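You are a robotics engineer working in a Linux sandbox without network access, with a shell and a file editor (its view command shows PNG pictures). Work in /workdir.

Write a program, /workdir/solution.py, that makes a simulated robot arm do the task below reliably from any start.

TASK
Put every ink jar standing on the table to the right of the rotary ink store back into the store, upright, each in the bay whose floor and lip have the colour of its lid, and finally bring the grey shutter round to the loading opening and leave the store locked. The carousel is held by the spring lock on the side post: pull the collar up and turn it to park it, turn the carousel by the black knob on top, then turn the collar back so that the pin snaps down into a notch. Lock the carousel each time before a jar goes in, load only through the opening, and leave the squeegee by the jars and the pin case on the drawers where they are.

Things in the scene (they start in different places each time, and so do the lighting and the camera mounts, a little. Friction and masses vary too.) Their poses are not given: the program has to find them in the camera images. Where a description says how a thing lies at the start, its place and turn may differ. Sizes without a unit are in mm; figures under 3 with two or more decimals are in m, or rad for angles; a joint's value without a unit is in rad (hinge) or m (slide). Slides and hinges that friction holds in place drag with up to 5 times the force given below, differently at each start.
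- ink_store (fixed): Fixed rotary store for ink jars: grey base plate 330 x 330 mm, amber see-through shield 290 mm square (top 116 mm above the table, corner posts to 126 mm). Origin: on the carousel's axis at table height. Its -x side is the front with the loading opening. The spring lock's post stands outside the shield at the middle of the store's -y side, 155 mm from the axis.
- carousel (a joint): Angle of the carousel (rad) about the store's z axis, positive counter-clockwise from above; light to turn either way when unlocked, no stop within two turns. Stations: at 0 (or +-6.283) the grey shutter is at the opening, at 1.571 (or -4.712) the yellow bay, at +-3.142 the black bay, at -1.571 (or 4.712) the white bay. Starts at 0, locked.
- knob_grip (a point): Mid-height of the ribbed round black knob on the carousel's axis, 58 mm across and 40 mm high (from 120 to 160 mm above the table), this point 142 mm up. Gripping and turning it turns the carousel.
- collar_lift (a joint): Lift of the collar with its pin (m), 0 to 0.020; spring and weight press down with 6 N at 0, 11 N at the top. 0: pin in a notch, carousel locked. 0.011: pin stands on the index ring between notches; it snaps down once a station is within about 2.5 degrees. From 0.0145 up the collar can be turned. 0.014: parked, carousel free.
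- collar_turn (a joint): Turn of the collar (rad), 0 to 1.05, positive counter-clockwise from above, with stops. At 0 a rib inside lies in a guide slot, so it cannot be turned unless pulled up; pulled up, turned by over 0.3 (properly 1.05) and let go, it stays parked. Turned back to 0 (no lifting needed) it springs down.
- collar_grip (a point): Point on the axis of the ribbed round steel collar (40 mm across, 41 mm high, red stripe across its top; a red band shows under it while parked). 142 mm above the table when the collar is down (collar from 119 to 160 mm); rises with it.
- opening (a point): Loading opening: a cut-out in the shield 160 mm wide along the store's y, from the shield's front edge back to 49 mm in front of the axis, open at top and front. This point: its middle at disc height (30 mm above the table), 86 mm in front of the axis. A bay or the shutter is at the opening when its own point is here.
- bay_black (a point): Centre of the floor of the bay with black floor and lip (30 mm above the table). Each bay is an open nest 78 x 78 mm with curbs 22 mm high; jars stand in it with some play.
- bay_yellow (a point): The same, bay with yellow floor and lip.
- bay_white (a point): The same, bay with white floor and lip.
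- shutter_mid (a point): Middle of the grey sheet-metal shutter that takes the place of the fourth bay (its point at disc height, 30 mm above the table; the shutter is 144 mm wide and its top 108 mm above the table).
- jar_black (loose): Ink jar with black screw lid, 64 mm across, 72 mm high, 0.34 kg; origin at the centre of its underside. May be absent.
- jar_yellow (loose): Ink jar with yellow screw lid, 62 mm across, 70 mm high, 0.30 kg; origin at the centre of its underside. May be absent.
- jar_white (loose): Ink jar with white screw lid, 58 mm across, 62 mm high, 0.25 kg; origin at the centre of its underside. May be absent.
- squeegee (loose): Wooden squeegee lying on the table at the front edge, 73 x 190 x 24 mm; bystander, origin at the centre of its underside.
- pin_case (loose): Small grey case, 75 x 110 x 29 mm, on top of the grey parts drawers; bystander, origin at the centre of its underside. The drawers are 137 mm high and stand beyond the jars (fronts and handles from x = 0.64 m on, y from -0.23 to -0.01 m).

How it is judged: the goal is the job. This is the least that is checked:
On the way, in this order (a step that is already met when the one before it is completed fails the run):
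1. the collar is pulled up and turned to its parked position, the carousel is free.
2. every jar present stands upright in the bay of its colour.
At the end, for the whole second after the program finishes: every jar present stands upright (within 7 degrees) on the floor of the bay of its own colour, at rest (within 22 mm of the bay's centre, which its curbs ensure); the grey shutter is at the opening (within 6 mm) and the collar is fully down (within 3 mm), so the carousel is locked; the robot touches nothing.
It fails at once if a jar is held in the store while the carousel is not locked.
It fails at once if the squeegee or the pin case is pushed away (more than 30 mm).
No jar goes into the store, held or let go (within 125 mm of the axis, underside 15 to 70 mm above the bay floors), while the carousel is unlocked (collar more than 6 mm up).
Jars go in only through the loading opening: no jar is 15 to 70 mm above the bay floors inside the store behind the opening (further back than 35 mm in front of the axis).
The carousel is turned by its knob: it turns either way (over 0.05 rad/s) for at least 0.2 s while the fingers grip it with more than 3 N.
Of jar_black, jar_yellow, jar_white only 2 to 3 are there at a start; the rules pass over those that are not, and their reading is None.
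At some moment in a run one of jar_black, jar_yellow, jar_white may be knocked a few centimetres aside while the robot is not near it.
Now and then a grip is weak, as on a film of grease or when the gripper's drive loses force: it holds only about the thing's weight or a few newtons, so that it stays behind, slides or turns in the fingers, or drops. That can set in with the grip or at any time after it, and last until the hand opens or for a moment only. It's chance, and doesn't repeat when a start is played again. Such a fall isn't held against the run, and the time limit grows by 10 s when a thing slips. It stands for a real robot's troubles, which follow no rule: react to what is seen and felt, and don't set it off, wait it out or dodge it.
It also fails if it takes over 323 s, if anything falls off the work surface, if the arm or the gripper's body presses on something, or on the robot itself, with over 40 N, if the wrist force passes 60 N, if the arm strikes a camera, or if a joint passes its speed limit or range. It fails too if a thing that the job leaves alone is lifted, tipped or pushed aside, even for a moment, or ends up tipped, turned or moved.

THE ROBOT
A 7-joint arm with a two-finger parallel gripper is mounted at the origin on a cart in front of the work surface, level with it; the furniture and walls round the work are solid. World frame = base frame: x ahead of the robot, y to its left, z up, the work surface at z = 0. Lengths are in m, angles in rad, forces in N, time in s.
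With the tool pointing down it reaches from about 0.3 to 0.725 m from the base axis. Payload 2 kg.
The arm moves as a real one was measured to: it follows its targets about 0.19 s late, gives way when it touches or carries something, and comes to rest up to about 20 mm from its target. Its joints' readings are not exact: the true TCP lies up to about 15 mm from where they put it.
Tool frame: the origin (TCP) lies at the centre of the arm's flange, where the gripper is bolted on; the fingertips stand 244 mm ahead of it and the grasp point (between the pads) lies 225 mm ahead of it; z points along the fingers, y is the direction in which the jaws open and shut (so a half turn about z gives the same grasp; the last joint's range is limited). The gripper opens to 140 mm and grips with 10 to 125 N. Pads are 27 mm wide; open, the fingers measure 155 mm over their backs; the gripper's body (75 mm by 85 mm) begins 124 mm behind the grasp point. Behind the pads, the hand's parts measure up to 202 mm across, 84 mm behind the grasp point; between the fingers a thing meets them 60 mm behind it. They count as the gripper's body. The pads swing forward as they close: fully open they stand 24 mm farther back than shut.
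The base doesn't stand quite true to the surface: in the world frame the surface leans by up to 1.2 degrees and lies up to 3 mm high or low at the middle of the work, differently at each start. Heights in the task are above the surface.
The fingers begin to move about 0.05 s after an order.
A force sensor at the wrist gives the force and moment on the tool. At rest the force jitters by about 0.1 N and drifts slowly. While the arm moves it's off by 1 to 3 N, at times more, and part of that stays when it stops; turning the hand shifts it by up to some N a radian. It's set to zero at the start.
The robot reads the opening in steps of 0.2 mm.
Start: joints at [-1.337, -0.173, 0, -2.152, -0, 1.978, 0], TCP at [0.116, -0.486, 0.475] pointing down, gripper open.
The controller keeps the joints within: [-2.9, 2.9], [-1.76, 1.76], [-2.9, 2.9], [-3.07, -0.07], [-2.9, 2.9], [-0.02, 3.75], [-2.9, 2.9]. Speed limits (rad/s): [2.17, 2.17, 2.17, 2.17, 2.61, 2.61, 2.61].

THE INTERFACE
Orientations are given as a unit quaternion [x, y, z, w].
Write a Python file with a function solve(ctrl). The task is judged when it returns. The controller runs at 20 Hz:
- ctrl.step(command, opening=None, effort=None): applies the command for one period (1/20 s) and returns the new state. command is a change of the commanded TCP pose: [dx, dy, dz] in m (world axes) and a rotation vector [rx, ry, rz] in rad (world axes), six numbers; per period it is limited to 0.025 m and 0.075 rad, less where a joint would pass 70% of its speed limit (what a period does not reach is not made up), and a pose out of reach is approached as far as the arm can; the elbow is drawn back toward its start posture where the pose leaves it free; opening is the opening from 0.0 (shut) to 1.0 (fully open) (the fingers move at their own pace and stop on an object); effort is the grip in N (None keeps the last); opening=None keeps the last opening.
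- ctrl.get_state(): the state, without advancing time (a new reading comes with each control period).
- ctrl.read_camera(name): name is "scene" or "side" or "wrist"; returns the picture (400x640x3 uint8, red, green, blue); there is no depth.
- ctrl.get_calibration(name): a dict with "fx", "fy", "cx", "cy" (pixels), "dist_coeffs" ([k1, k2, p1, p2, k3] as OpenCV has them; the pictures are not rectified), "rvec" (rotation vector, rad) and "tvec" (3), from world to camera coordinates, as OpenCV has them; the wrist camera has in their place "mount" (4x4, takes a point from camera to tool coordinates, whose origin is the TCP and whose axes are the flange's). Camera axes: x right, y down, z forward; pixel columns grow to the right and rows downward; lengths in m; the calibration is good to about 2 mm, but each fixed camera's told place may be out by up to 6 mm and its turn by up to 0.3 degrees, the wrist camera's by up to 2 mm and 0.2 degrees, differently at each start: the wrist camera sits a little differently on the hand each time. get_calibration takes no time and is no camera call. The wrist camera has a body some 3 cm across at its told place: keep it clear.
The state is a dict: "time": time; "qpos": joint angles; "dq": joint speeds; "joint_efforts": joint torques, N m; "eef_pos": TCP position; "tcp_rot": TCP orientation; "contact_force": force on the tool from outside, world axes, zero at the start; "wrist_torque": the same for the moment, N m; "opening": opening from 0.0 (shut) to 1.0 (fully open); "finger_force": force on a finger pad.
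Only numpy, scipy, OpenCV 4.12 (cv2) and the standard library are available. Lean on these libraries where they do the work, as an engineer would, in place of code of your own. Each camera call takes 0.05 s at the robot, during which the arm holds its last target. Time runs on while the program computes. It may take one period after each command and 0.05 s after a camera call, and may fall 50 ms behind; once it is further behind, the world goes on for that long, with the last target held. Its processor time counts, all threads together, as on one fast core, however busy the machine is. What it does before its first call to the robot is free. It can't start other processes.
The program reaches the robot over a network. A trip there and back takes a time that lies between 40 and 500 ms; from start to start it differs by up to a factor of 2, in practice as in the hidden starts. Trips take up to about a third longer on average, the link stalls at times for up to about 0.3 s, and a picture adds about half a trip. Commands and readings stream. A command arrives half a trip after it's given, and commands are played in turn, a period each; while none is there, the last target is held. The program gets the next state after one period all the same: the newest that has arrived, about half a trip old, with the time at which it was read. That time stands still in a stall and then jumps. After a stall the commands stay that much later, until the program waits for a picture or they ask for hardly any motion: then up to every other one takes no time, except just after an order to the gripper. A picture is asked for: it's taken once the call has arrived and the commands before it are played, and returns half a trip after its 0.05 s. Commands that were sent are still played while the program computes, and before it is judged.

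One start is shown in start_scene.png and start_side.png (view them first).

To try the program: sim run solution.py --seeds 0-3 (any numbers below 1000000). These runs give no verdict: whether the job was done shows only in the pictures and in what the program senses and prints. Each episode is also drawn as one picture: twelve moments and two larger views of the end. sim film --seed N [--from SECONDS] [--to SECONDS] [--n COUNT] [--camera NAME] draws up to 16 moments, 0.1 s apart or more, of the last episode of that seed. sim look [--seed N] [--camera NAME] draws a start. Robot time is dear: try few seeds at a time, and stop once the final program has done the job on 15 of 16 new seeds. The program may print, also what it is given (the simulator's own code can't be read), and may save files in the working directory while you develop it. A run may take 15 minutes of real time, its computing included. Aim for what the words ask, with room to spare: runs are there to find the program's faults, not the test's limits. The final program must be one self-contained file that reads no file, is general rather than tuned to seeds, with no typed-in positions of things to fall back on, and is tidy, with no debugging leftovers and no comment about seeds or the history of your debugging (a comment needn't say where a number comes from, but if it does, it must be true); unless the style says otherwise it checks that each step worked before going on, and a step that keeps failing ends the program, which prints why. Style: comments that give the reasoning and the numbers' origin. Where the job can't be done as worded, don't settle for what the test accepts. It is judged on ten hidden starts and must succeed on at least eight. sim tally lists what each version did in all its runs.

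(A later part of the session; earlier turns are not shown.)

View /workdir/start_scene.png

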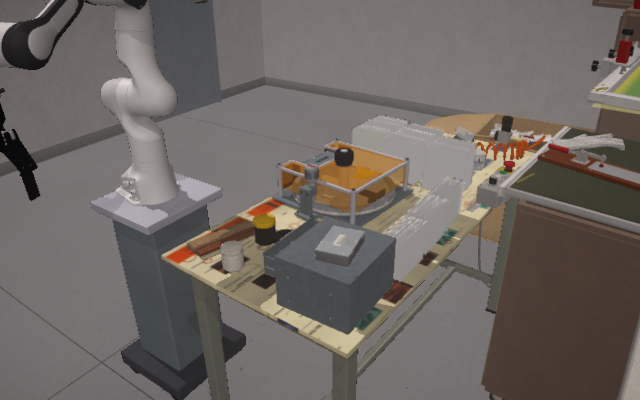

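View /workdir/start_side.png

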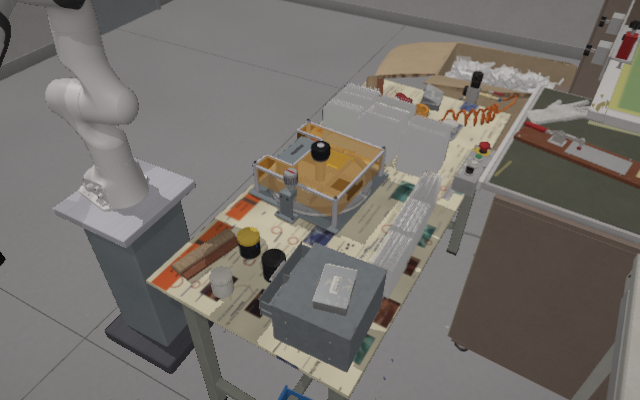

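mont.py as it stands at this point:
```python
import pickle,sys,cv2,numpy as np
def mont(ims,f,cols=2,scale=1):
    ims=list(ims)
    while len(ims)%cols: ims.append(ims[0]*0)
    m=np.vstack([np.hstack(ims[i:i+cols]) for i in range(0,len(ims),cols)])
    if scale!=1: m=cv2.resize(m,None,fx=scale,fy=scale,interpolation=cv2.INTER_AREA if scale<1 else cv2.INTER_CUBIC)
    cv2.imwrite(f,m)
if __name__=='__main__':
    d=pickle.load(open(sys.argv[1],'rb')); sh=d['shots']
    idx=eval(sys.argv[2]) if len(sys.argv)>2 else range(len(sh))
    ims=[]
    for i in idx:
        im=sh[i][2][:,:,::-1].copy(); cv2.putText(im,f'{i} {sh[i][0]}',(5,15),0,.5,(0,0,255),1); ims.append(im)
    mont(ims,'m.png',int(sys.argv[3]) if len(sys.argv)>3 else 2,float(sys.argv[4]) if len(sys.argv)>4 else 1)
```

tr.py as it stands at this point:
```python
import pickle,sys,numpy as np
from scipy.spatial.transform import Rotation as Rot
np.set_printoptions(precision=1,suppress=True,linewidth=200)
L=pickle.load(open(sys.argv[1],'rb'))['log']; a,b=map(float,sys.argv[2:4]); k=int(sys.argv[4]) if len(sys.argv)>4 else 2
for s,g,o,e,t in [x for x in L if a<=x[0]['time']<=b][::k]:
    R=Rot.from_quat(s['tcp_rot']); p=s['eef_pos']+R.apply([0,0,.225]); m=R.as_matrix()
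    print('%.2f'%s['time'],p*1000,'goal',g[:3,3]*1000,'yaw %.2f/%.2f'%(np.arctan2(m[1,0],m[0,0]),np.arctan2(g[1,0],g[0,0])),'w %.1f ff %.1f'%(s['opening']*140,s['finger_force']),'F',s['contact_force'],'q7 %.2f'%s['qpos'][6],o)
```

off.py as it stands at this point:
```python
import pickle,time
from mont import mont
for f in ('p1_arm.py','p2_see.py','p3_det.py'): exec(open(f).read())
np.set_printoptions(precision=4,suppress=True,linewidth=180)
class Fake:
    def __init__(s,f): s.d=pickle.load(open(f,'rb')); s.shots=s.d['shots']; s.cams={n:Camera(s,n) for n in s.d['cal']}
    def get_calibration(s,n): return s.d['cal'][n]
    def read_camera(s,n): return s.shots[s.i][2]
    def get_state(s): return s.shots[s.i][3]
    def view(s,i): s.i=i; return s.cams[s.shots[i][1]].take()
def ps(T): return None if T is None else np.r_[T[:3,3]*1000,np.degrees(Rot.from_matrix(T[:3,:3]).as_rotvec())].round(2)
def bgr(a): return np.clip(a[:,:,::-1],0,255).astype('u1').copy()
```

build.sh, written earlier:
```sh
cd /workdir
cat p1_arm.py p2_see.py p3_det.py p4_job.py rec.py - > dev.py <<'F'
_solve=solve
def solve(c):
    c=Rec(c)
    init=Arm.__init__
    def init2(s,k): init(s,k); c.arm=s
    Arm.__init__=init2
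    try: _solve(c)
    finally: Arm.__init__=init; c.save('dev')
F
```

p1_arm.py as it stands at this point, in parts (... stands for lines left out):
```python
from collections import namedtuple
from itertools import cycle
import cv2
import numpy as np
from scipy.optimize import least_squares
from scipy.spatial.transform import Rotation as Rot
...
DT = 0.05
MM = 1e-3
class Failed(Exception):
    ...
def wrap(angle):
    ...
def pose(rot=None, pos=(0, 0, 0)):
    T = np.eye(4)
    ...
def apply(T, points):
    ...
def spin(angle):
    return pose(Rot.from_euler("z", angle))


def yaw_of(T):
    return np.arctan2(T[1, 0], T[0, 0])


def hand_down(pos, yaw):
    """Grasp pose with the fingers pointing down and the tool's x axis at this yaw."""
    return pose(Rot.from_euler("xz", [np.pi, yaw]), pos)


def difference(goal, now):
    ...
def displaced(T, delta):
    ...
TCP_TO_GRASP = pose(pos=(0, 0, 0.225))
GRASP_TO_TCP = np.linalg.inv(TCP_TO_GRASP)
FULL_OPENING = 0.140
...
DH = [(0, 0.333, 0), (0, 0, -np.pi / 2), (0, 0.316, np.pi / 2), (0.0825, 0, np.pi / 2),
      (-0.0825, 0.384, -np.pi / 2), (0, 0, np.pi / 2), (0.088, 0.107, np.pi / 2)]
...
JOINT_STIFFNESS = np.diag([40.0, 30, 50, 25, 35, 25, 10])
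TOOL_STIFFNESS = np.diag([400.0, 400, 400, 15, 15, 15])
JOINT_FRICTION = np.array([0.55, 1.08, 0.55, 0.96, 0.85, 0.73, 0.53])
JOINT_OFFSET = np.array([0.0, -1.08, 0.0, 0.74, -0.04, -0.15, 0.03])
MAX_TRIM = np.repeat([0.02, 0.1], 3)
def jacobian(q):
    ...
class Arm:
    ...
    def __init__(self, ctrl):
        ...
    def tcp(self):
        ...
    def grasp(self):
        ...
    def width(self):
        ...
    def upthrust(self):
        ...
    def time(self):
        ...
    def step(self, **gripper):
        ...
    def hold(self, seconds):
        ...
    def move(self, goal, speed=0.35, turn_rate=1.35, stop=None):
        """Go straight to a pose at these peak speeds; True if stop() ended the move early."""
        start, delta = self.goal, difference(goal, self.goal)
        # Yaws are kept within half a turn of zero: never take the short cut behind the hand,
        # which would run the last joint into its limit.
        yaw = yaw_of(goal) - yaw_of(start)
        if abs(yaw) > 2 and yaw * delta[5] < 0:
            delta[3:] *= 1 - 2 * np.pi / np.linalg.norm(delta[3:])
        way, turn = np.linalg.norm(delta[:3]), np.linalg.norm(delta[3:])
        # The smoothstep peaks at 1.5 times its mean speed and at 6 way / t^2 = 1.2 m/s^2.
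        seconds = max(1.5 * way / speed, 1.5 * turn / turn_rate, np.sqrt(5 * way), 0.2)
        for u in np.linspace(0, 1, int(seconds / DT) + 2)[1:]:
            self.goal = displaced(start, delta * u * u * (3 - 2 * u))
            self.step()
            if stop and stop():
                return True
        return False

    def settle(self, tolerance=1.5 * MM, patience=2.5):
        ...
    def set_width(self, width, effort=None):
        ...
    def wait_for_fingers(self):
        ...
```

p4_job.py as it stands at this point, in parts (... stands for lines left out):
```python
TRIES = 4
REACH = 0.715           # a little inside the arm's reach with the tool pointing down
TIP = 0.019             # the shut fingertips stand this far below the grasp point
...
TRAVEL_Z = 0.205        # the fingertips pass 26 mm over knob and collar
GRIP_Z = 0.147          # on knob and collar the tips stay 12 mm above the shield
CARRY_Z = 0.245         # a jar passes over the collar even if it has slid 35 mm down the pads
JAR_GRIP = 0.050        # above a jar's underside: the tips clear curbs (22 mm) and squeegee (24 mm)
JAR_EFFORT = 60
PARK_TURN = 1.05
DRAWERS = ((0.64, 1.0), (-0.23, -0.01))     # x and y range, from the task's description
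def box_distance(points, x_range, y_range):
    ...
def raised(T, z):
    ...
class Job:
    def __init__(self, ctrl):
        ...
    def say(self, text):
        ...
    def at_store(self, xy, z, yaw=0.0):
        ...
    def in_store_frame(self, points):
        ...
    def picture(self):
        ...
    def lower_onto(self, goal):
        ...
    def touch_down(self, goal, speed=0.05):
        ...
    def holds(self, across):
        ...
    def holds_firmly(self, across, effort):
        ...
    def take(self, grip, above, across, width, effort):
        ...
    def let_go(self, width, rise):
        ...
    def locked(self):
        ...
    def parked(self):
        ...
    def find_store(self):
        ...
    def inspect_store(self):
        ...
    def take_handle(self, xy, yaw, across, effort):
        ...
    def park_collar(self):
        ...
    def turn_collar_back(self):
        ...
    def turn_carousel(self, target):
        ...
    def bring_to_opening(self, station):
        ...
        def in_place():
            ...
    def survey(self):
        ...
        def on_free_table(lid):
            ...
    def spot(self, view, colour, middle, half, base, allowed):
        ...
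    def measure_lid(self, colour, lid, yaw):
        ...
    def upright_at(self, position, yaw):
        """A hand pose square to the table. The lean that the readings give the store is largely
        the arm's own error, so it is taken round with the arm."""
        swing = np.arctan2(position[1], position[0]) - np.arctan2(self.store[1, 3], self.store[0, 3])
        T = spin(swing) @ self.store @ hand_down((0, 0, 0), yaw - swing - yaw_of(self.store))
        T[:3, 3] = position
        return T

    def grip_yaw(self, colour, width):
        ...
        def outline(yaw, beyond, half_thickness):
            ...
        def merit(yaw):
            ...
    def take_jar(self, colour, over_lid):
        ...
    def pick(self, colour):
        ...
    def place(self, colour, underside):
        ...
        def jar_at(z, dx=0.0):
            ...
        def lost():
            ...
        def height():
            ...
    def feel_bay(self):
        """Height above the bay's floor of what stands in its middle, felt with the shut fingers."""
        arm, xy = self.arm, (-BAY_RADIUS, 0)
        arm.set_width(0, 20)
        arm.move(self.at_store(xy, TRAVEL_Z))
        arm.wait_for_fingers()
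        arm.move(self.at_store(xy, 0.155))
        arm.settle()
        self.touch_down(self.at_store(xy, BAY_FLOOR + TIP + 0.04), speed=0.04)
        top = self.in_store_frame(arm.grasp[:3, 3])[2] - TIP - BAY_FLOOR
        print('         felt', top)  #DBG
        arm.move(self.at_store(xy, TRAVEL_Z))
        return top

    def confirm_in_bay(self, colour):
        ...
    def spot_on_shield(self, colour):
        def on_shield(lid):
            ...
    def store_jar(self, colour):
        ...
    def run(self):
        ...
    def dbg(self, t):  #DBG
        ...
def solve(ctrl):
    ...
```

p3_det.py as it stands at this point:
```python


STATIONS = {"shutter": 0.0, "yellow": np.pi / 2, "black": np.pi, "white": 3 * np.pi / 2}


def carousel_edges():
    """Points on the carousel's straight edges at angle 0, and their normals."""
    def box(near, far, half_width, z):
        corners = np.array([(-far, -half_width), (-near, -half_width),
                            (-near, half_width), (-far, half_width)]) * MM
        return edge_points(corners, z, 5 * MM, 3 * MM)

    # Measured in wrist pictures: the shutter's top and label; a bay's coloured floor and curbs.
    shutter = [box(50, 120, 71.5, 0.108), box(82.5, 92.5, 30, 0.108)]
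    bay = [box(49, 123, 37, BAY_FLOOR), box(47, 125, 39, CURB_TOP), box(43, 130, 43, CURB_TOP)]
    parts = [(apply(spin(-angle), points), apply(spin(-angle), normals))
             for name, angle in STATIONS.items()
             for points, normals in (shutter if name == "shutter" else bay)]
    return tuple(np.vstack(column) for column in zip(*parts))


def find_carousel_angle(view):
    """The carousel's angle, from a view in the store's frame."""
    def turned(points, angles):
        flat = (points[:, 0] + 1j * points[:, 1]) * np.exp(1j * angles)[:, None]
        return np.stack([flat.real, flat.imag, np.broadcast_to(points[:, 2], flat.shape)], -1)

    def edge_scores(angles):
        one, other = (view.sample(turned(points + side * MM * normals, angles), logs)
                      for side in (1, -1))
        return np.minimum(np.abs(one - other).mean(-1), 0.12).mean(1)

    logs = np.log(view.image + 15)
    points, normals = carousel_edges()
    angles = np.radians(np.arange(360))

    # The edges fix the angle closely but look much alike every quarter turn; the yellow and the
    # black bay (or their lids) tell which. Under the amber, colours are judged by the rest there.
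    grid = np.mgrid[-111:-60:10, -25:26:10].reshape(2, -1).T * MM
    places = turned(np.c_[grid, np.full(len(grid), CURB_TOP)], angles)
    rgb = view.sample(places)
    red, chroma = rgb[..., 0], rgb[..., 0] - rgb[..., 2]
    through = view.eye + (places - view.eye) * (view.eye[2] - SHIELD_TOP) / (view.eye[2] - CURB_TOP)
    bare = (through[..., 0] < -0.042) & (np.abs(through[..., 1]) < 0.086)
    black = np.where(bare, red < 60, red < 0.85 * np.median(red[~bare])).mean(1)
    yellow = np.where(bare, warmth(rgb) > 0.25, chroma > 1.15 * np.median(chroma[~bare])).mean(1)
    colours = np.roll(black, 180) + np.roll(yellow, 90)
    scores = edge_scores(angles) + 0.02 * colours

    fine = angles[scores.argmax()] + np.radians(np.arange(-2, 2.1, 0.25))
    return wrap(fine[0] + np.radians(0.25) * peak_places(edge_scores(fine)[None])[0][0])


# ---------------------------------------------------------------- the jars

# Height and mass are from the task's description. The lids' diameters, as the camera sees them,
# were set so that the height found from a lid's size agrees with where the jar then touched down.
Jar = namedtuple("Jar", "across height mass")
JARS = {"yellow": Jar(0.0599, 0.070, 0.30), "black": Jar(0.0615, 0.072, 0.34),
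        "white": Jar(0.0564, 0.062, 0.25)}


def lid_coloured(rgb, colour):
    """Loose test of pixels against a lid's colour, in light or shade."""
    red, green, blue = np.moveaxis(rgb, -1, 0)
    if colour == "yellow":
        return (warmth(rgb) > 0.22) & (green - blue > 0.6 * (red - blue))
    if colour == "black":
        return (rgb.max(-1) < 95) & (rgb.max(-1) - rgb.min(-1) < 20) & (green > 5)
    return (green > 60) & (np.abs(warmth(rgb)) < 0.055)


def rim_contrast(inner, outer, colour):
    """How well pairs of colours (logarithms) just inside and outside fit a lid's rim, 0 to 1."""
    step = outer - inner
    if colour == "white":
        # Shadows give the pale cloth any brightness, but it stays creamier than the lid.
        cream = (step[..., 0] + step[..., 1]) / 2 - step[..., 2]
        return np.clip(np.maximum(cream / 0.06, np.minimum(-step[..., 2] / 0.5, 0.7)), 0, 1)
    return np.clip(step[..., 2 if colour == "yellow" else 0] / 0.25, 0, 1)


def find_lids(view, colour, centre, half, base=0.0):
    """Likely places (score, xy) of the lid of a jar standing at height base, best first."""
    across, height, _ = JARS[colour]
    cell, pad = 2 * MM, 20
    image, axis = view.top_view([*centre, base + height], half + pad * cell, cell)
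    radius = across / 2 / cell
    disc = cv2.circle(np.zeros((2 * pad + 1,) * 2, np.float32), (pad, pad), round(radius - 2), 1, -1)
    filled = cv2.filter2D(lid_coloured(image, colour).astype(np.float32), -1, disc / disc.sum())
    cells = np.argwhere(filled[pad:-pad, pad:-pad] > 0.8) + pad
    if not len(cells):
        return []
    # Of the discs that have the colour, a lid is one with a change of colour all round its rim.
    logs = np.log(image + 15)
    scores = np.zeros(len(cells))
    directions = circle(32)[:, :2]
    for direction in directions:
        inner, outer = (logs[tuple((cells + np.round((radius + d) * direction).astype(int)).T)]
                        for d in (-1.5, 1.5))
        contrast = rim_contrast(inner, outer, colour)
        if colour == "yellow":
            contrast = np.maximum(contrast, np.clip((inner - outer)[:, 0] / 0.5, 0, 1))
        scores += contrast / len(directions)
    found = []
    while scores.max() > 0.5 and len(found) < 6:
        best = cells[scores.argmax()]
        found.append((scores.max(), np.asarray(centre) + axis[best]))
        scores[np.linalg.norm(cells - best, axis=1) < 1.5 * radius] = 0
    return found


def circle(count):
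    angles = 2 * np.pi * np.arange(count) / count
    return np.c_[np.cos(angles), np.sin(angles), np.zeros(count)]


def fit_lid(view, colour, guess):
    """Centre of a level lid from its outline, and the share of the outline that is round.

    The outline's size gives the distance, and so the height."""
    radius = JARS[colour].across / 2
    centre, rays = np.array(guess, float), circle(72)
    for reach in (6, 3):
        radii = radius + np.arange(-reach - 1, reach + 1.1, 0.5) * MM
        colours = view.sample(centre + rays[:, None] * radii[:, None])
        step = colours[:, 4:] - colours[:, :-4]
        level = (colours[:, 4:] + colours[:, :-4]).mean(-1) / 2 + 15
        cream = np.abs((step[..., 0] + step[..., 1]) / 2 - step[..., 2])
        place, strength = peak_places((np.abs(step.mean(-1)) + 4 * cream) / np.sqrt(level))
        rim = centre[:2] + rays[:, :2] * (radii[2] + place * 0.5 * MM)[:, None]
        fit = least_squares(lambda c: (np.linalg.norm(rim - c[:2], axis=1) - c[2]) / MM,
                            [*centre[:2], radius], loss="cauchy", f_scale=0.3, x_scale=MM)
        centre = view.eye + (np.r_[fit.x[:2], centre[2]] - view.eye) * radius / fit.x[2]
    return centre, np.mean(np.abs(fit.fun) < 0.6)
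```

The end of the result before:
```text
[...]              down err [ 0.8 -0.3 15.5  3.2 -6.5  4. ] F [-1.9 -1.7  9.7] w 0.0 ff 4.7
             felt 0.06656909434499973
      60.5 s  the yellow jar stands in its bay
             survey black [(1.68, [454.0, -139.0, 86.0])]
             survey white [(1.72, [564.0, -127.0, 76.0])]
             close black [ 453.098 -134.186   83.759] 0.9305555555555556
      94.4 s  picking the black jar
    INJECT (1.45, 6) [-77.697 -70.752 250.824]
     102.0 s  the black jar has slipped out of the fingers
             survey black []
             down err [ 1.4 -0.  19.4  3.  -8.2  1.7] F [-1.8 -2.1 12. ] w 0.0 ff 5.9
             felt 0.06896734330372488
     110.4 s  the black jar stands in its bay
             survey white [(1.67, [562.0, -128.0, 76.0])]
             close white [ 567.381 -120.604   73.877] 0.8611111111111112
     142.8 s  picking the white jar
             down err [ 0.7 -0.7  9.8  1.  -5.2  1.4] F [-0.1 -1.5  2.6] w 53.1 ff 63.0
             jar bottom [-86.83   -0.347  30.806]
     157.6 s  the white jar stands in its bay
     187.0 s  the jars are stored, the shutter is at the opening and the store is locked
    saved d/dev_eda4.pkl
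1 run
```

```bash
cd /workdir; sim film --seed 22 --from 54 --to 57 --n 12 --camera side; python3 -c "
import pickle
for f in ('ee48','eda4'): print([(i,s[0]) for i,s in enumerate(pickle.load(open(f'd/dev_{f}.pkl','rb'))['shots'])])"; ls -t pics | head -3
```

View /workdir/pics/film_26_13.png

```text
picture: /workdir/pics/part_0_22.png
[(0, '0.1 '), (1, '4.9 '), (2, '7.5 '), (3, '9.5 '), (4, '10.6 '), (5, '12.9 '), (6, '14.2 '), (7, '16.3 '), (8, '25.7 '), (9, '34.3 '), (10, '43.9 '), (11, '46.4 '), (12, '48.1 '), (13, '49.9 '), (14, '59.4 '), (15, '61.2 '), (16, '62.5 '), (17, '64.0 '), (18, '65.2 '), (19, '74.8 '), (20, '76.5 '), (21, '77.4 '), (22, '79.2 '), (23, '80.3 '), (24, '82.3 '), (25, '83.9 '), (26, '84.9 '), (27, '86.8 '), (28, '87.9 '), (29, '89.8 '), (30, '91.6 '), (31, '92.6 '), (32, '94.4 '), (33, '96.1 '), (34, '97.1 '), (35, '99.0 '), (36, '100.3 ')]
[(0, '0.2 '), (1, '4.8 '), (2, '7.3 '), (3, '10.1 '), (4, '20.6 '), (5, '29.4 '), (6, '38.6 '), (7, '41.6 '), (8, '43.4 '), (9, '51.2 '), (10, '54.8 '), (11, '72.4 '), (12, '81.2 '), (13, '89.9 '), (14, '92.9 '), (15, '94.7 '), (16, '104.6 '), (17, '121.0 '), (18, '129.9 '), (19, '138.6 '), (20, '141.3 '), (21, '143.0 '), (22, '150.9 '), (23, '152.5 '), (24, '157.8 '), (25, '167.7 '), (26, '176.6 '), (27, '187.3 ')]
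part_0_22.png
film_26_13.png
film_25_22.png
```

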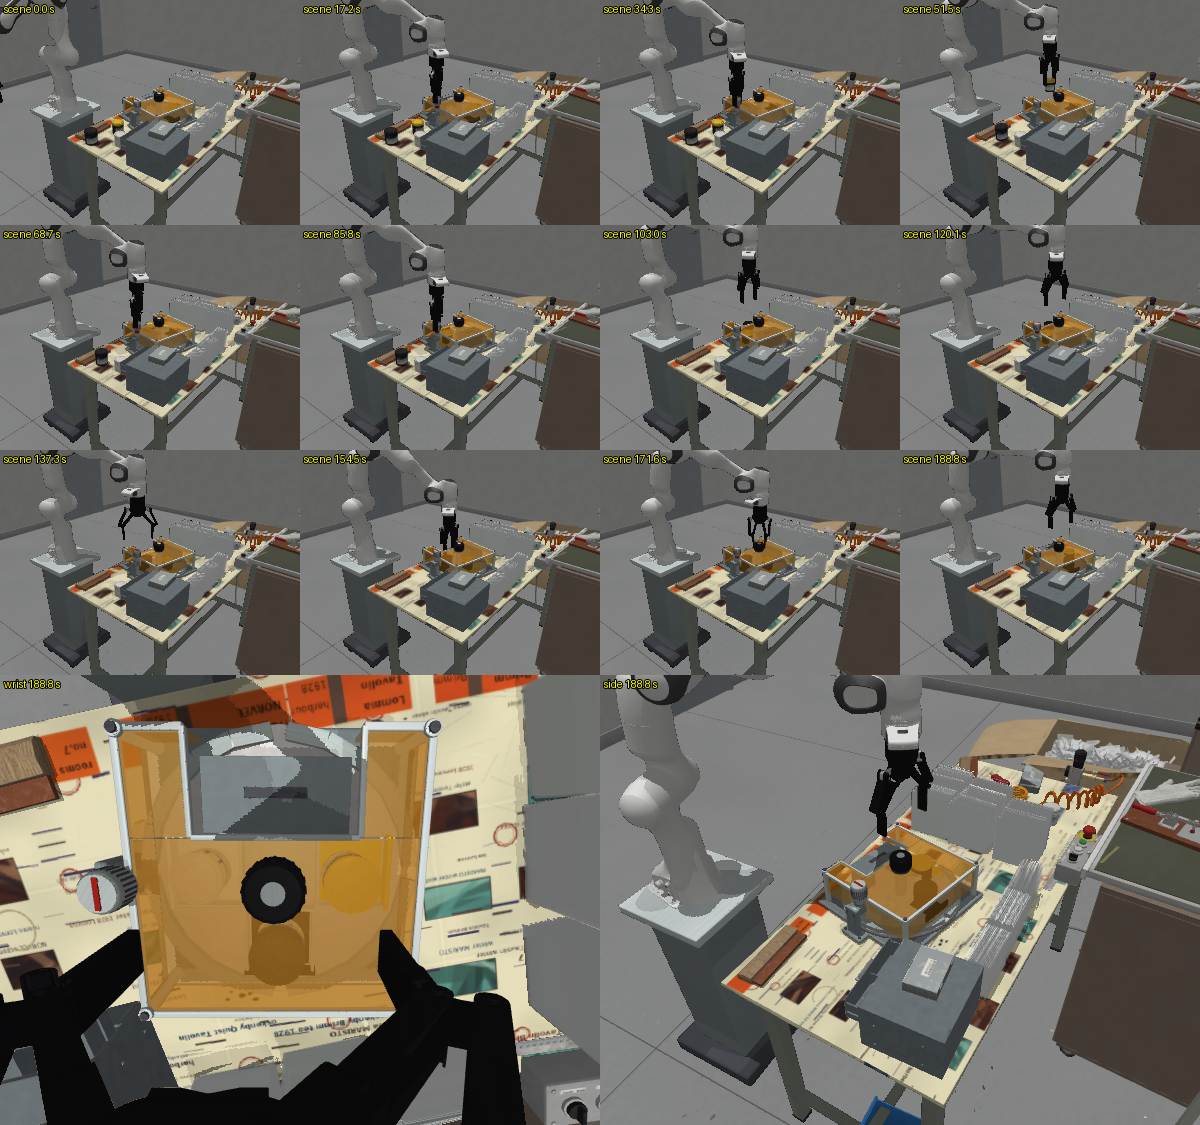

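View /workdir/pics/part_0_22.png

```bash
cd /workdir; python3 mont.py d/dev_ee48.pkl "[11,19,20,22,27,2]" 3; python3 tr.py d/dev_eda4.pkl 102 105 3 | cut -c1-150 | head -8; python3 -c "
import pickle,numpy as np
L=pickle.load(open('d/dev_eda4.pkl','rb'))['log']; dq=np.array([abs(x[0]['dq'])/[2.17,2.17,2.17,2.17,2.61,2.61,2.61] for x in L]); 
for i in np.argsort(-dq.max(1))[:40:4]: print(L[i][0]['time'],dq[i].round(2))"
```

View /workdir/m.png

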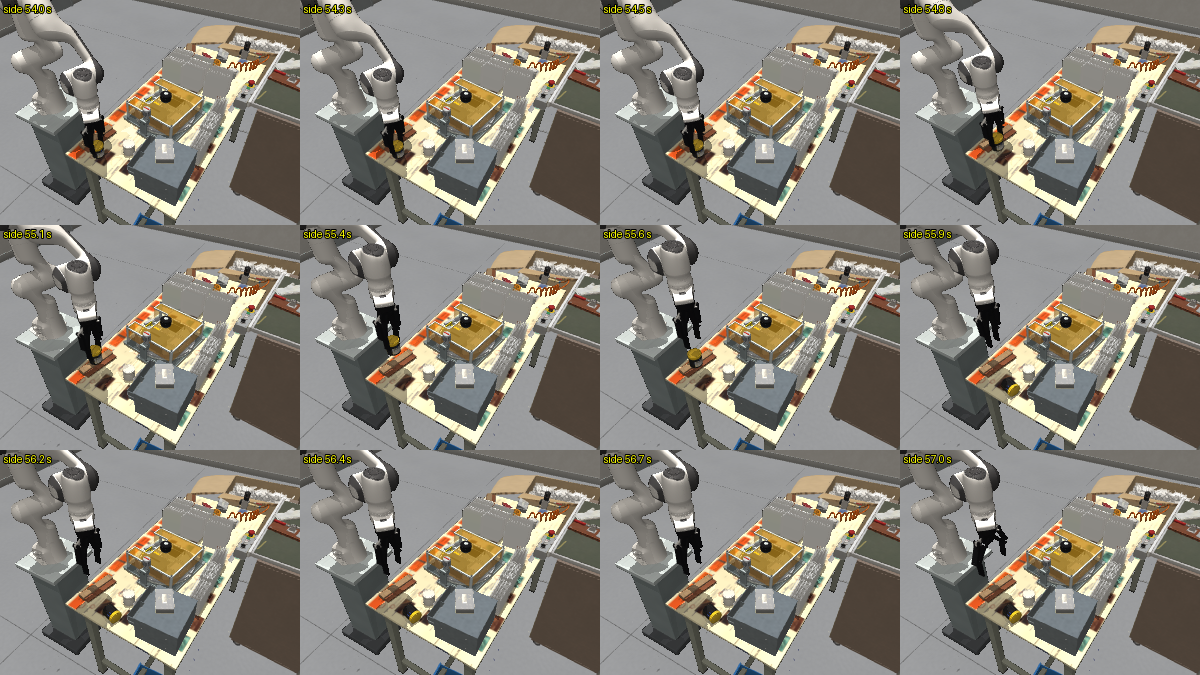

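```text
102.03 [476.5 241.9 265.5] goal [476.6 239.7 258.9] yaw -0.25/-0.26 w 64.5 ff 0.0 F [ 0.6 -0.6 -0.2] q7 0.70 0.5392857142857143
102.18 [478.  239.9 266.1] goal [476.6 239.7 258.9] yaw -0.25/-0.26 w 46.3 ff 0.0 F [ 0.5 -0.4 -0.5] q7 0.70 None
102.33 [478.6 237.6 264.2] goal [476.6 239.7 258.9] yaw -0.26/-0.26 w 75.5 ff 0.0 F [ 0.6 -0.5  0.2] q7 0.70 None
102.48 [477.  237.  260.4] goal [476.6 239.7 258.9] yaw -0.26/-0.26 w 75.5 ff 0.0 F [ 0.8 -1.  -0.1] q7 0.70 None
102.63 [475.6 239.1 259.3] goal [476.6 239.7 258.9] yaw -0.26/-0.26 w 75.5 ff 0.0 F [ 1.  -0.8 -0.1] q7 0.70 None
102.78 [475.5 239.3 259.5] goal [476.6 239.7 258.9] yaw -0.25/-0.26 w 75.5 ff 0.0 F [ 0.9 -0.7  0. ] q7 0.71 None
102.93 [475.8 238.7 259.7] goal [481.2 238.7 259.6] yaw -0.26/-0.26 w 75.5 ff 0.0 F [ 0.6 -0.6  0.1] q7 0.71 None
103.08 [476.3 237.7 259.9] goal [501.1 234.2 262.8] yaw -0.26/-0.26 w 104.2 ff 0.0 F [ 0.7 -0.9  0.1] q7 0.71 None
49.5917 [0.06 0.05 0.25 0.06 0.01 0.   0.7 ]
49.6917 [0.08 0.12 0.2  0.14 0.   0.   0.69]
49.7917 [0.1  0.14 0.15 0.15 0.   0.   0.63]
49.8917 [0.11 0.14 0.11 0.15 0.   0.01 0.54]
34.675 [0.01 0.   0.01 0.   0.   0.   0.5 ]
25.4417 [0.03 0.   0.03 0.   0.01 0.   0.5 ]
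135.0083 [0.01 0.   0.01 0.   0.   0.   0.5 ]
86.3417 [0.01 0.   0.01 0.   0.   0.   0.5 ]
16.525 [0.02 0.   0.02 0.   0.   0.   0.5 ]
183.7667 [0.01 0.   0.01 0.   0.   0.   0.5 ]
```

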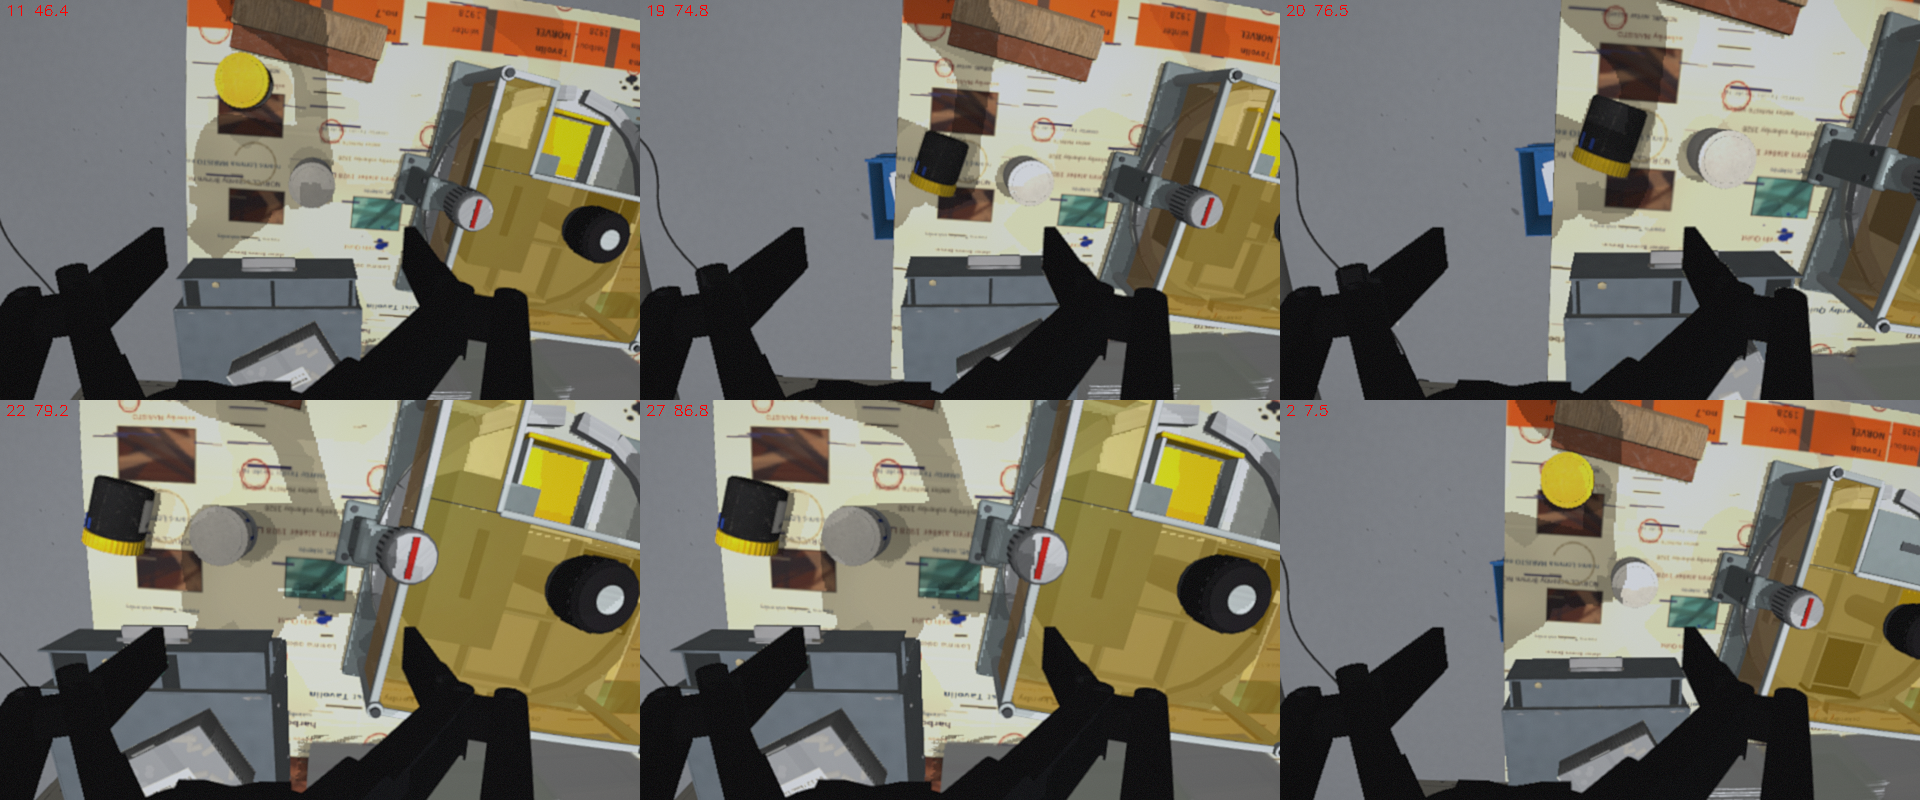

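```bash
cd /workdir; python3 - <<'E'
s=open('p1_arm.py').read()
s=s.replace("""        way, turn = np.linalg.norm(delta[:3]), np.linalg.norm(delta[3:])
""","""        # The last joint also has to undo the arm's swing about its base.
        swing = azimuth(goal[:3, 3]) - azimuth(start[:3, 3])
        way, turn = np.linalg.norm(delta[:3]), max(np.linalg.norm(delta[3:]), abs(delta[5] - swing))
""").replace("def hand_down(","def azimuth(point):\n    return np.arctan2(point[1], point[0])\n\n\ndef hand_down(")
open('p1_arm.py','w').write(s)
s=open('p4_job.py').read()
s=s.replace("swing = np.arctan2(position[1], position[0]) - np.arctan2(self.store[1, 3], self.store[0, 3])","swing = azimuth(position) - azimuth(self.store[:3, 3])")
s=s.replace("""        top = self.in_store_frame(arm.grasp[:3, 3])[2] - TIP - BAY_FLOOR
""","""        # Pressing like this, the height reads 3 mm low on jars known to stand on the floor.
        top = self.in_store_frame(arm.grasp[:3, 3])[2] - TIP - BAY_FLOOR + 3 * MM
""")
open('p4_job.py','w').write(s)
E
sh build.sh; cat dev.py - > e5.py <<'E'
def run(s):
    a=s.arm; s.find_store(); s.inspect_store(); s.survey()
    for c in list(s.jars):
        s.survey1=None
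        if s.pick(c) is None: continue
        p=s.jars[c]; d=np.array([.52,-.11,0])-p; d[2]=0; d*=.03/np.linalg.norm(d)
        n=np.cross([0,0,1],d)/.03
        g=a.goal.copy(); g[2,3]=s.store[2,3]+.10
        R=Rot.from_rotvec(.75*g[:3,1]*(1 if g[:3,0]@d<0 else -1)*1.0).as_matrix()
        g2=g.copy(); g2[2,3]+=.06; g2[:3,:3]=Rot.from_rotvec(.55*n).as_matrix()@g[:3,:3]
        a.move(g2); a.hold(.3); s.let_go(.1,raised(s.upright_at(g[:3,3],0),.25)); a.hold(.5)
    a.set_width(.14)
    for xy in ((.56,-.12),(.56,-.07)):
        a.move(hand_down((*xy,.30),0)); s.picture()
    for xy in ((.55,-.17),(.55,-.07),(.63,-.12)):
        a.move(hand_down((*xy,.215),0)); s.picture()
Job.run=run
Job.spot0=Job.spot
E
sim run e5.py --seeds 4 | grep -v "grip err"; f=$(ls -t d/dev*|head -1); cp $f d/lie_a.pkl; python3 mont.py $f "range(-5,0)" 3
```

View /workdir/m.png

```text
seed 4: ran (36.93 s, 0.16 s of it while the program computed)
  peaks (forces smoothed over 0.04 s; joint_speed as a share of its limit): {'wrist_N': 8.8, 'joint_speed': 0.69}
  printed:
       5.0 s  collar up -0 mm and turned 0.00, carousel at 0.8 degrees
             survey yellow [(1.78, [546.0, -169.0, 83.0])]
             survey black [(1.15, [452.0, -205.0, 85.0])]
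             close black [ 453.415 -209.008   87.401] 0.9166666666666666
             survey white []
             close yellow [ 546.127 -168.816   84.416] 1.0
      10.8 s  picking the yellow jar
             close black [ 452.82 -209.41   87.37] 0.9444444444444444
      20.2 s  picking the black jar
    saved d/dev_35a5.pkl
seed 4 drawn, picture: /workdir/pics/film_27_4.png
1 run
```

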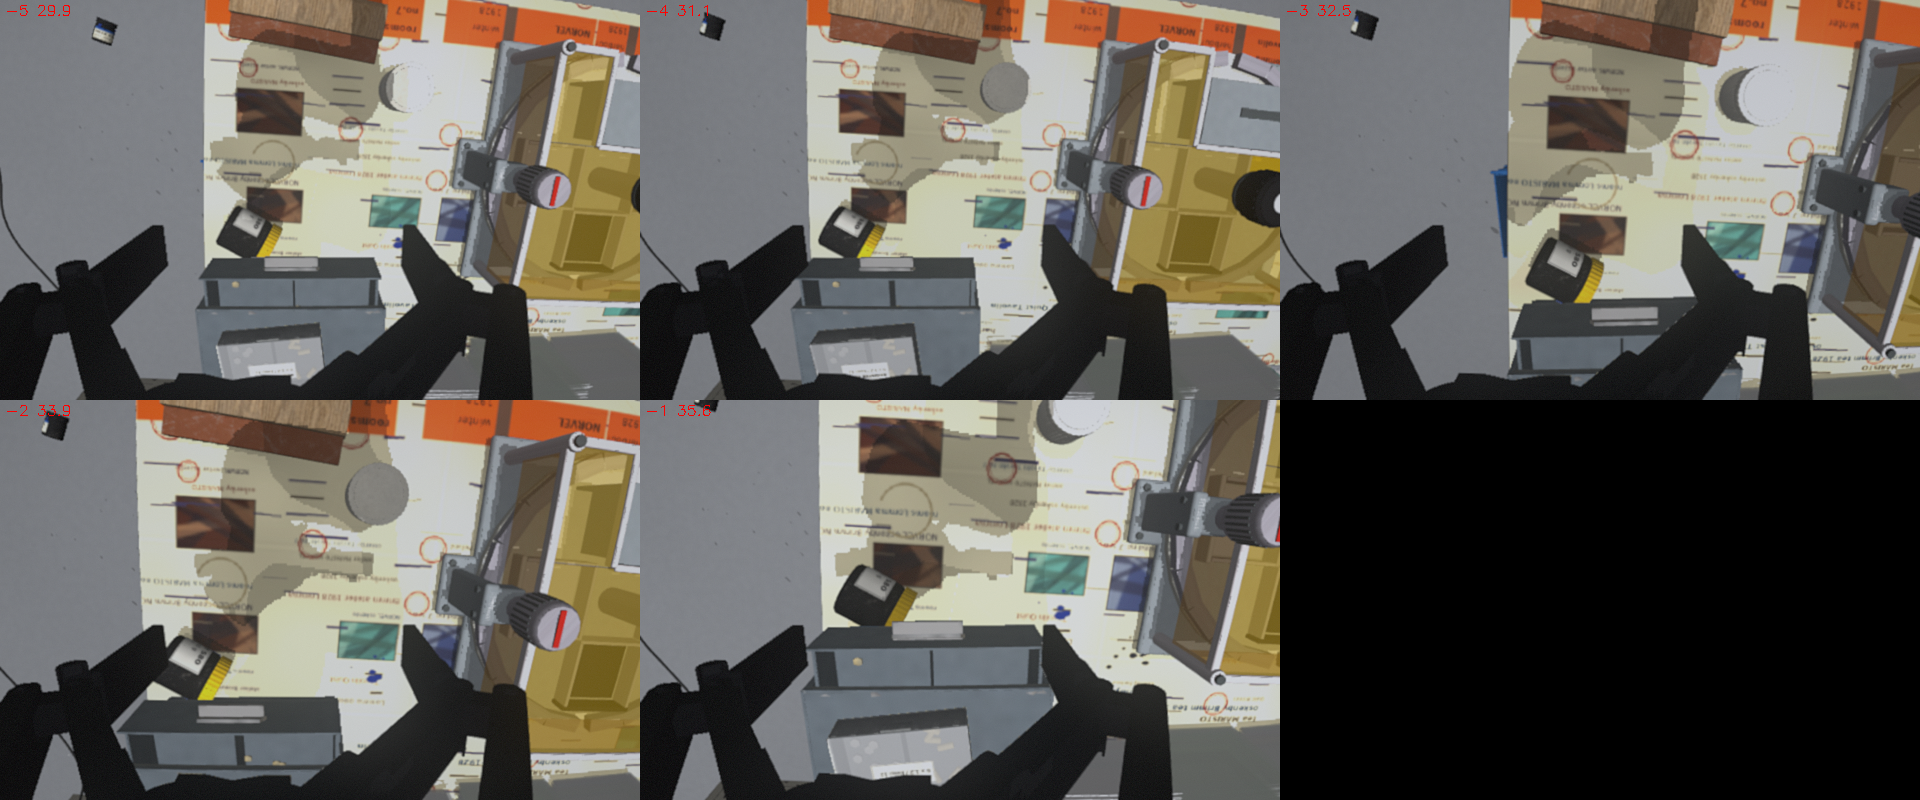

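```bash
cd /workdir; python3 - <<'E'
s=open('p3_det.py').read()
a=s.index('def rim_contrast'); b=s.index('def circle(count)')
s=s[:a]+'''def edge_fit(image, outline, normals):
    """For every shift of an outline (in cells), how well edges run along it: -1 to 1.

    Only an edge's direction counts, hardly its strength, so that a white lid is found on
    a glaring cloth as well as in shadow."""
    red, green, blue = np.moveaxis(image, -1, 0)
    # Shadows give the cloth any brightness, but it stays creamier than a lid.
    cream = ((red + green) / 2 - blue) / (image.mean(-1) + 15)
    layers = np.dstack([40 * np.log(image.mean(-1) + 15), 150 * cream])
    slope = cv2.Sobel(layers, -1, 0, 1, scale=1 / 8) + 1j * cv2.Sobel(layers, -1, 1, 0, scale=1 / 8)
    field = (slope ** 2).sum(-1) / ((np.abs(slope) ** 2).sum(-1) + 0.7 ** 2)
    field = cv2.GaussianBlur(np.dstack([field.real, field.imag]), (3, 3), 0.5)
    n = int(np.abs(outline).max()) + 2
    kernel = np.zeros((2 * n + 1, 2 * n + 1), complex)
    np.add.at(kernel, tuple(np.round(outline + n).astype(int).T), (normals[:, 0] + 1j * normals[:, 1]) ** 2)
    kernel /= len(outline)
    return cv2.filter2D(field[..., 0], -1, kernel.real) + cv2.filter2D(field[..., 1], -1, kernel.imag)


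def find_lids(view, colour, centre, half, base=0.0):
    """Likely places (score, xy) of the lid of a jar standing at height base, best first."""
    jar = JARS[colour]
    cell, pad = 2 * MM, 20
    image, axis = view.top_view([*centre, base + jar.height], half + pad * cell, cell)
    radius = jar.across / 2 / cell
    disc = cv2.circle(np.zeros((2 * pad + 1,) * 2, np.float32), (pad, pad), round(radius - 2), 1, -1)
    filled = cv2.filter2D(lid_coloured(image, colour).astype(np.float32), -1, disc / disc.sum())
    # Of the discs that have the colour, a lid is one with an edge all round its rim.
    rays = circle(180)[:, :2]
    scores = (edge_fit(image, radius * rays, rays) * (filled > 0.8))[pad:-pad, pad:-pad].copy()
    found = []
    while scores.max() > 0.3 and len(found) < 6:
        row, col = np.unravel_index(scores.argmax(), scores.shape)
        found.append((scores.max(), np.asarray(centre) + axis[[row + pad, col + pad]]))
        cv2.circle(scores, (int(col), int(row)), round(1.5 * radius), 0, -1)
    return found


'''+s[b:]
open('p3_new.py','w').write(s)
E
cat > t_sv.py <<'E'
import sys,glob
from off import *
exec(open(sys.argv[1]).read())
exec(open('p4_job.py').read())
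for f in sorted(glob.glob('old/dev*')+glob.glob('d/dev*')):
  F=Fake(f); S=match_store(F.view(0),(.5,0),.45)
  G=[pose(Rot.from_quat(s[3]['tcp_rot']),s[3]['eef_pos'])@TCP_TO_GRASP for s in F.shots]
  k=[i for i,g in enumerate(G) if i and np.linalg.norm(g[:2,3]-S[:2,3])<.06][0]; v=F.view(k); S=fit_store(v,match_store(v,S[:3,3],.08))
  for i in [0]+[i for i,g in enumerate(G) if i and g[2,3]>.29 and g[1,3]<.05][:5]:
    v=F.view(i); out=[]
    for c in JARS:
      r=[]
      for sc,xy in find_lids(v,c,(.5,S[1,3]-.38),.28,S[2,3] if i else 0):
        lid=np.r_[xy,(S[2,3] if i else 0)+JARS[c].height]; dark=np.median(v.top_view(lid,.018,.003)[0][...,1])<75
        if box_distance(lid-[.02,0,0],*DRAWERS)>0 and box_distance(apply(np.linalg.inv(S),lid),(-.17,.17),(-.17,.17))>0 and (c=='yellow' or dark==(c=='black')):
          r.append('%.2f+%.2f@%d,%d'%(sc,fit_lid(v,c,lid)[1],*(xy*1000)))
      out.append(c[0].upper()+' '+' '.join(r[:2]))
    print(f[-8:-4],i,' | '.join(o.ljust(42) for o in out))
E
python3 t_sv.py p3_new.py
```

```text
35a5 0 Y                                          | B 0.83+0.46@444,-202 0.50+0.36@480,-234    | W 0.82+0.40@446,15 0.64+0.38@480,-26      
35a5 2 Y 0.97+0.78@546,-168                       | B 0.88+0.81@452,-210 0.39+0.24@664,-292    | W 0.68+0.56@460,5 0.52+0.36@596,-210      
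35a5 6 Y                                          | B 0.44+0.26@666,-322                       | W 0.59+0.60@460,1 0.48+0.26@726,-2        
35a5 7 Y                                          | B 0.38+0.28@666,-274                       | W 0.90+0.61@460,1 0.42+0.28@534,-206      
eda4 0 Y 0.93+0.57@472,-33                        | B 0.85+0.51@432,-185 0.36+0.28@402,-403    | W 0.91+0.53@556,-111 0.45+0.38@586,-145   
eda4 2 Y 0.98+0.81@484,-47                        | B 0.84+0.68@442,-195 0.41+0.32@738,112     | W 0.90+0.76@566,-125 0.39+0.24@596,-219   
eda4 7 Y 0.98+1.00@484,-47                        | B 0.84+0.71@442,-195 0.40+0.35@666,-311    | W 0.91+0.82@566,-125 0.54+0.28@710,0      
eda4 14 Y                                          | B 0.85+0.76@452,-139 0.39+0.28@668,-411    | W 0.89+0.86@566,-127 0.53+0.29@452,-79    
eda4 20 Y                                          | B 0.40+0.21@668,-359 0.39+0.36@736,114     | W 0.88+0.75@566,-127 0.46+0.31@594,-221   
ee48 0 Y                                          | B 0.35+0.36@488,-199 0.32+0.36@490,-331    | W 0.82+0.53@562,-69 0.56+0.46@572,-183    
ee48 2 Y 0.95+0.83@452,-161                       | B 0.41+0.25@672,-353 0.34+0.39@696,16      | W 0.83+0.88@574,-83 0.49+0.35@506,30      
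ee48 11 Y 0.96+0.94@452,-163                       | B 0.40+0.32@666,-295 0.34+0.29@708,-399    | W 0.89+0.81@574,-85 0.42+0.25@706,-1      
ee48 19 Y                                          | B 0.55+0.32@542,-195 0.41+0.32@672,-397    | W 0.91+0.88@572,-87 0.38+0.19@465,30      
ee48 24 Y                                          | B 0.53+0.28@544,-189 0.44+0.28@668,-345    | W 0.81+0.83@574,-83 0.40+0.36@506,28      
ee48 29 Y                                          | B 0.53+0.25@544,-185 0.45+0.28@668,-297    | W 0.91+0.89@574,-83 0.42+0.28@706,0       
2fd4 0 Y 0.88+0.40@598,-63                        | B 0.81+0.51@526,4 0.31+0.53@560,-41        | W 0.90+0.57@532,-163 0.45+0.28@640,-245   
2fd4 1 Y 0.97+0.76@598,-79                        | B 0.90+0.76@528,-13 0.43+0.32@672,-287     | W 0.87+0.69@532,-179 0.46+0.25@504,38     
2fd4 6 Y 0.96+0.76@598,-81                        | B 0.84+0.78@542,40 0.35+0.38@666,-251      | W 0.88+0.72@532,-181 0.49+0.31@596,-207   
2fd4 15 Y                                          | B 0.79+0.78@544,38 0.38+0.43@666,-351      | W 0.80+0.57@530,-183 0.51+0.38@596,-221   
2fd4 16 Y                                          | B 0.81+0.76@544,40 0.42+0.24@666,-299      | W 0.84+0.68@530,-181 0.49+0.28@596,-213   
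2fd4 25 Y                                          | B 0.39+0.31@670,-251 0.33+0.29@706,-351    | W 0.90+0.69@532,-177 0.45+0.26@598,-203   
35fd 0 Y 0.84+0.49@430,-24                        | B 0.86+0.46@446,-184 0.37+0.35@400,-402    | W 0.90+0.56@572,-124 0.48+0.28@596,-22    
35fd 1 Y 0.98+1.00@444,-38                        | B 0.85+0.64@454,-194 0.41+0.29@670,-356    | W 0.88+0.86@580,-138 0.48+0.29@596,-220   
35fd 6 Y 0.97+1.00@444,-40                        | B 0.78+0.62@454,-196 0.44+0.26@668,-318    | W 0.89+0.82@580,-140 0.50+0.33@712,0      
35fd 15 Y                                          | B 0.85+0.78@454,-198 0.38+0.39@668,-416    | W 0.81+0.82@528,-98 0.62+0.42@544,-168    
35fd 24 Y                                          | B 0.38+0.28@668,-370 0.33+0.32@698,3       | W 0.88+0.85@528,-96 0.56+0.39@546,-162    
35fd 26 Y                                          | B 0.41+0.31@666,-318 0.31+0.38@704,-420    | W 0.93+0.97@532,-96 0.58+0.78@546,-154    
4931 0 Y 0.91+0.35@452,-210                       | B 0.83+0.56@448,-20 0.69+0.33@490,-62      | W 0.76+0.49@520,-120 0.50+0.31@588,-194   
4931 1 Y 0.98+0.97@452,-216                       | B 0.84+0.82@454,-32 0.43+0.33@668,-362     | W 0.85+0.83@522,-130 0.46+0.25@594,-222   
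4931 6 Y 0.97+0.96@452,-216                       | B 0.92+0.75@454,-32 0.42+0.31@668,-322     | W 0.78+0.75@580,-166 0.50+0.28@714,-6     
4931 15 Y                                          | B 0.88+0.74@454,-34 0.44+0.29@668,-422     | W 0.79+0.85@580,-168 0.43+0.36@596,-230   
4931 24 Y                                          | B 0.41+0.28@670,-374 0.41+0.35@740,103     | W 0.81+0.74@580,-168 0.51+0.28@594,-226   
4931 26 Y                                          | B 0.40+0.40@666,-322 0.33+0.38@708,-430    | W 0.69+0.71@582,-178 0.50+0.21@712,-6     
5762 0 Y 0.94+0.71@542,-180                       | B 0.86+0.43@488,-64 0.41+0.35@584,-222     | W 0.88+0.54@544,21 0.63+0.24@578,-24      
5762 1 Y 0.93+0.65@548,-198                       | B 0.92+0.88@498,-82 0.40+0.26@670,-306     | W 0.88+0.61@556,0 0.33+0.29@768,-248      
5762 6 Y 0.95+0.81@522,-234                       | B 0.92+0.94@498,-82 0.42+0.26@668,-322     | W 0.92+0.71@556,0 0.32+0.35@712,-284      
5762 15 Y                                          | B 0.93+0.93@498,-82 0.42+0.31@668,-320     | W 0.91+0.76@556,0 0.34+0.32@768,-244      
5762 24 Y                                          | B 0.42+0.26@668,-320 0.37+0.26@740,151     | W 0.91+0.68@556,0 0.33+0.26@712,-284      
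6572 0 Y 0.53+0.53@618,-177                       | B 0.83+0.46@450,-213 0.33+0.25@472,-311    | W 0.85+0.40@438,-23 0.59+0.51@474,-61     
6572 1 Y 0.97+0.99@624,-187                       | B 0.87+0.85@454,-217 0.43+0.24@670,-329    | W 0.82+0.72@446,-29 0.38+0.26@446,-129    
6572 6 Y 0.98+0.96@624,-189                       | B 0.90+0.85@452,-219 0.38+0.25@668,-281    | W 0.86+0.69@446,-29 0.39+0.29@534,-207    
6572 15 Y                                          | B 0.91+0.81@452,-219 0.39+0.31@668,-377    | W 0.82+0.75@446,-31 0.44+0.29@677,58      
6572 24 Y                                          | B 0.41+0.22@670,-331 0.32+0.31@706,38      | W 0.85+0.68@446,-31 0.35+0.32@446,-127    
7a97 0 Y 0.90+0.51@568,62                         | B 0.83+0.56@554,-91 0.65+0.40@592,-135     | W 0.95+0.61@462,-129 0.49+0.38@596,12     
7a97 1 Y 0.96+0.68@576,50                         | B 0.88+0.47@558,-97 0.42+0.36@736,224      | W 0.91+0.92@468,-133 0.42+0.32@596,-201   
7a97 6 Y 0.96+0.82@546,32                         | B 0.86+0.65@558,-101 0.35+0.28@670,-261    | W 0.91+0.90@468,-135 0.42+0.18@594,-205   
7a97 15 Y                                          | B 0.87+0.62@558,-101 0.36+0.25@666,-261    | W 0.91+0.89@468,-135 0.43+0.38@594,-205   
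7a97 24 Y                                          | B 0.39+0.33@738,212 0.38+0.24@700,108      | W 0.91+0.92@468,-135 0.42+0.26@594,-205   
938e 0 Y                                          | B 0.72+0.49@574,4 0.31+0.32@465,-297       | W 0.45+0.24@656,64 0.33+0.19@768,-345     
938e 1 Y 0.96+0.88@504,-117                       | B 0.83+0.62@582,-17 0.39+0.22@670,-281     | W 0.32+0.25@770,-247                      
938e 6 Y 0.96+0.89@504,-119                       | B 0.85+0.72@624,-29 0.37+0.17@677,-269     | W                                         
938e 15 Y                                          | B 0.65+0.54@620,-33 0.40+0.32@666,-355     | W                                         
938e 16 Y                                          | B 0.81+0.64@622,-29 0.41+0.21@666,-303     | W 0.31+0.29@720,-281                      
a9c3 0 Y 0.89+0.35@548,-86                        | B 0.43+0.31@510,-346 0.37+0.21@474,-316    | W 0.87+0.51@446,-214 0.48+0.38@602,-10    
a9c3 1 Y 0.97+0.94@552,-92                        | B 0.40+0.28@668,-356 0.34+0.25@702,15      | W 0.88+0.82@448,-218                      
a9c3 6 Y 0.97+0.97@550,-94                        | B 0.43+0.26@670,-356 0.31+0.28@698,13      | W 0.90+0.82@446,-218 0.31+0.31@716,-232   
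a9c3 15 Y                                          | B 0.41+0.24@670,-360 0.36+0.36@698,7       | W 0.90+0.85@446,-218                      
e6ae 0 Y 0.94+0.69@588,-169                       | B 0.85+0.47@448,-33 0.41+0.33@488,-73      | W 0.93+0.60@450,-203 0.40+0.33@484,-229   
e6ae 1 Y 0.95+0.99@592,-175                       | B 0.84+0.76@454,-35 0.41+0.26@672,-333     | W 0.89+0.75@452,-205                      
e6ae 6 Y 0.97+0.94@590,-179                       | B 0.91+0.76@454,-37 0.43+0.40@668,-285     | W 0.90+0.85@452,-205 0.36+0.40@606,2      
e6ae 15 Y                                          | B 0.87+0.71@452,-39 0.41+0.32@670,-381     | W 0.89+0.96@430,-183                      
e6ae 24 Y                                          | B 0.43+0.31@672,-335 0.37+0.33@616,-13     | W 0.90+0.92@430,-181                      
eda4 0 Y 0.93+0.57@472,-32                        | B 0.86+0.54@432,-184 0.35+0.32@404,-404    | W 0.91+0.58@556,-110 0.45+0.29@586,-144   
eda4 1 Y 0.97+0.89@484,-46                        | B 0.84+0.72@442,-194 0.40+0.35@668,-348    | W 0.88+0.81@566,-124 0.45+0.29@594,-216   
eda4 6 Y 0.98+1.00@484,-48                        | B 0.85+0.74@440,-194 0.40+0.25@664,-310    | W 0.87+0.83@566,-126 0.53+0.35@710,0      
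eda4 15 Y                                          | B 0.85+0.79@452,-138 0.42+0.26@668,-410    | W 0.89+0.89@564,-128 0.52+0.31@452,-80    
eda4 24 Y                                          | B 0.42+0.28@668,-360 0.36+0.40@740,115     | W 0.89+0.50@564,-126 0.42+0.26@594,-220   
ee48 0 Y                                          | B 0.36+0.35@392,-404 0.35+0.35@488,-200    | W 0.81+0.50@562,-68 0.56+0.47@572,-182    
ee48 1 Y 0.95+0.97@452,-162                       | B 0.41+0.26@672,-334 0.32+0.31@702,37      | W 0.85+0.92@572,-82 0.37+0.26@494,-70     
ee48 6 Y 0.97+0.97@452,-162                       | B 0.40+0.32@666,-296                       | W 0.90+0.82@574,-84 0.42+0.31@704,0
```

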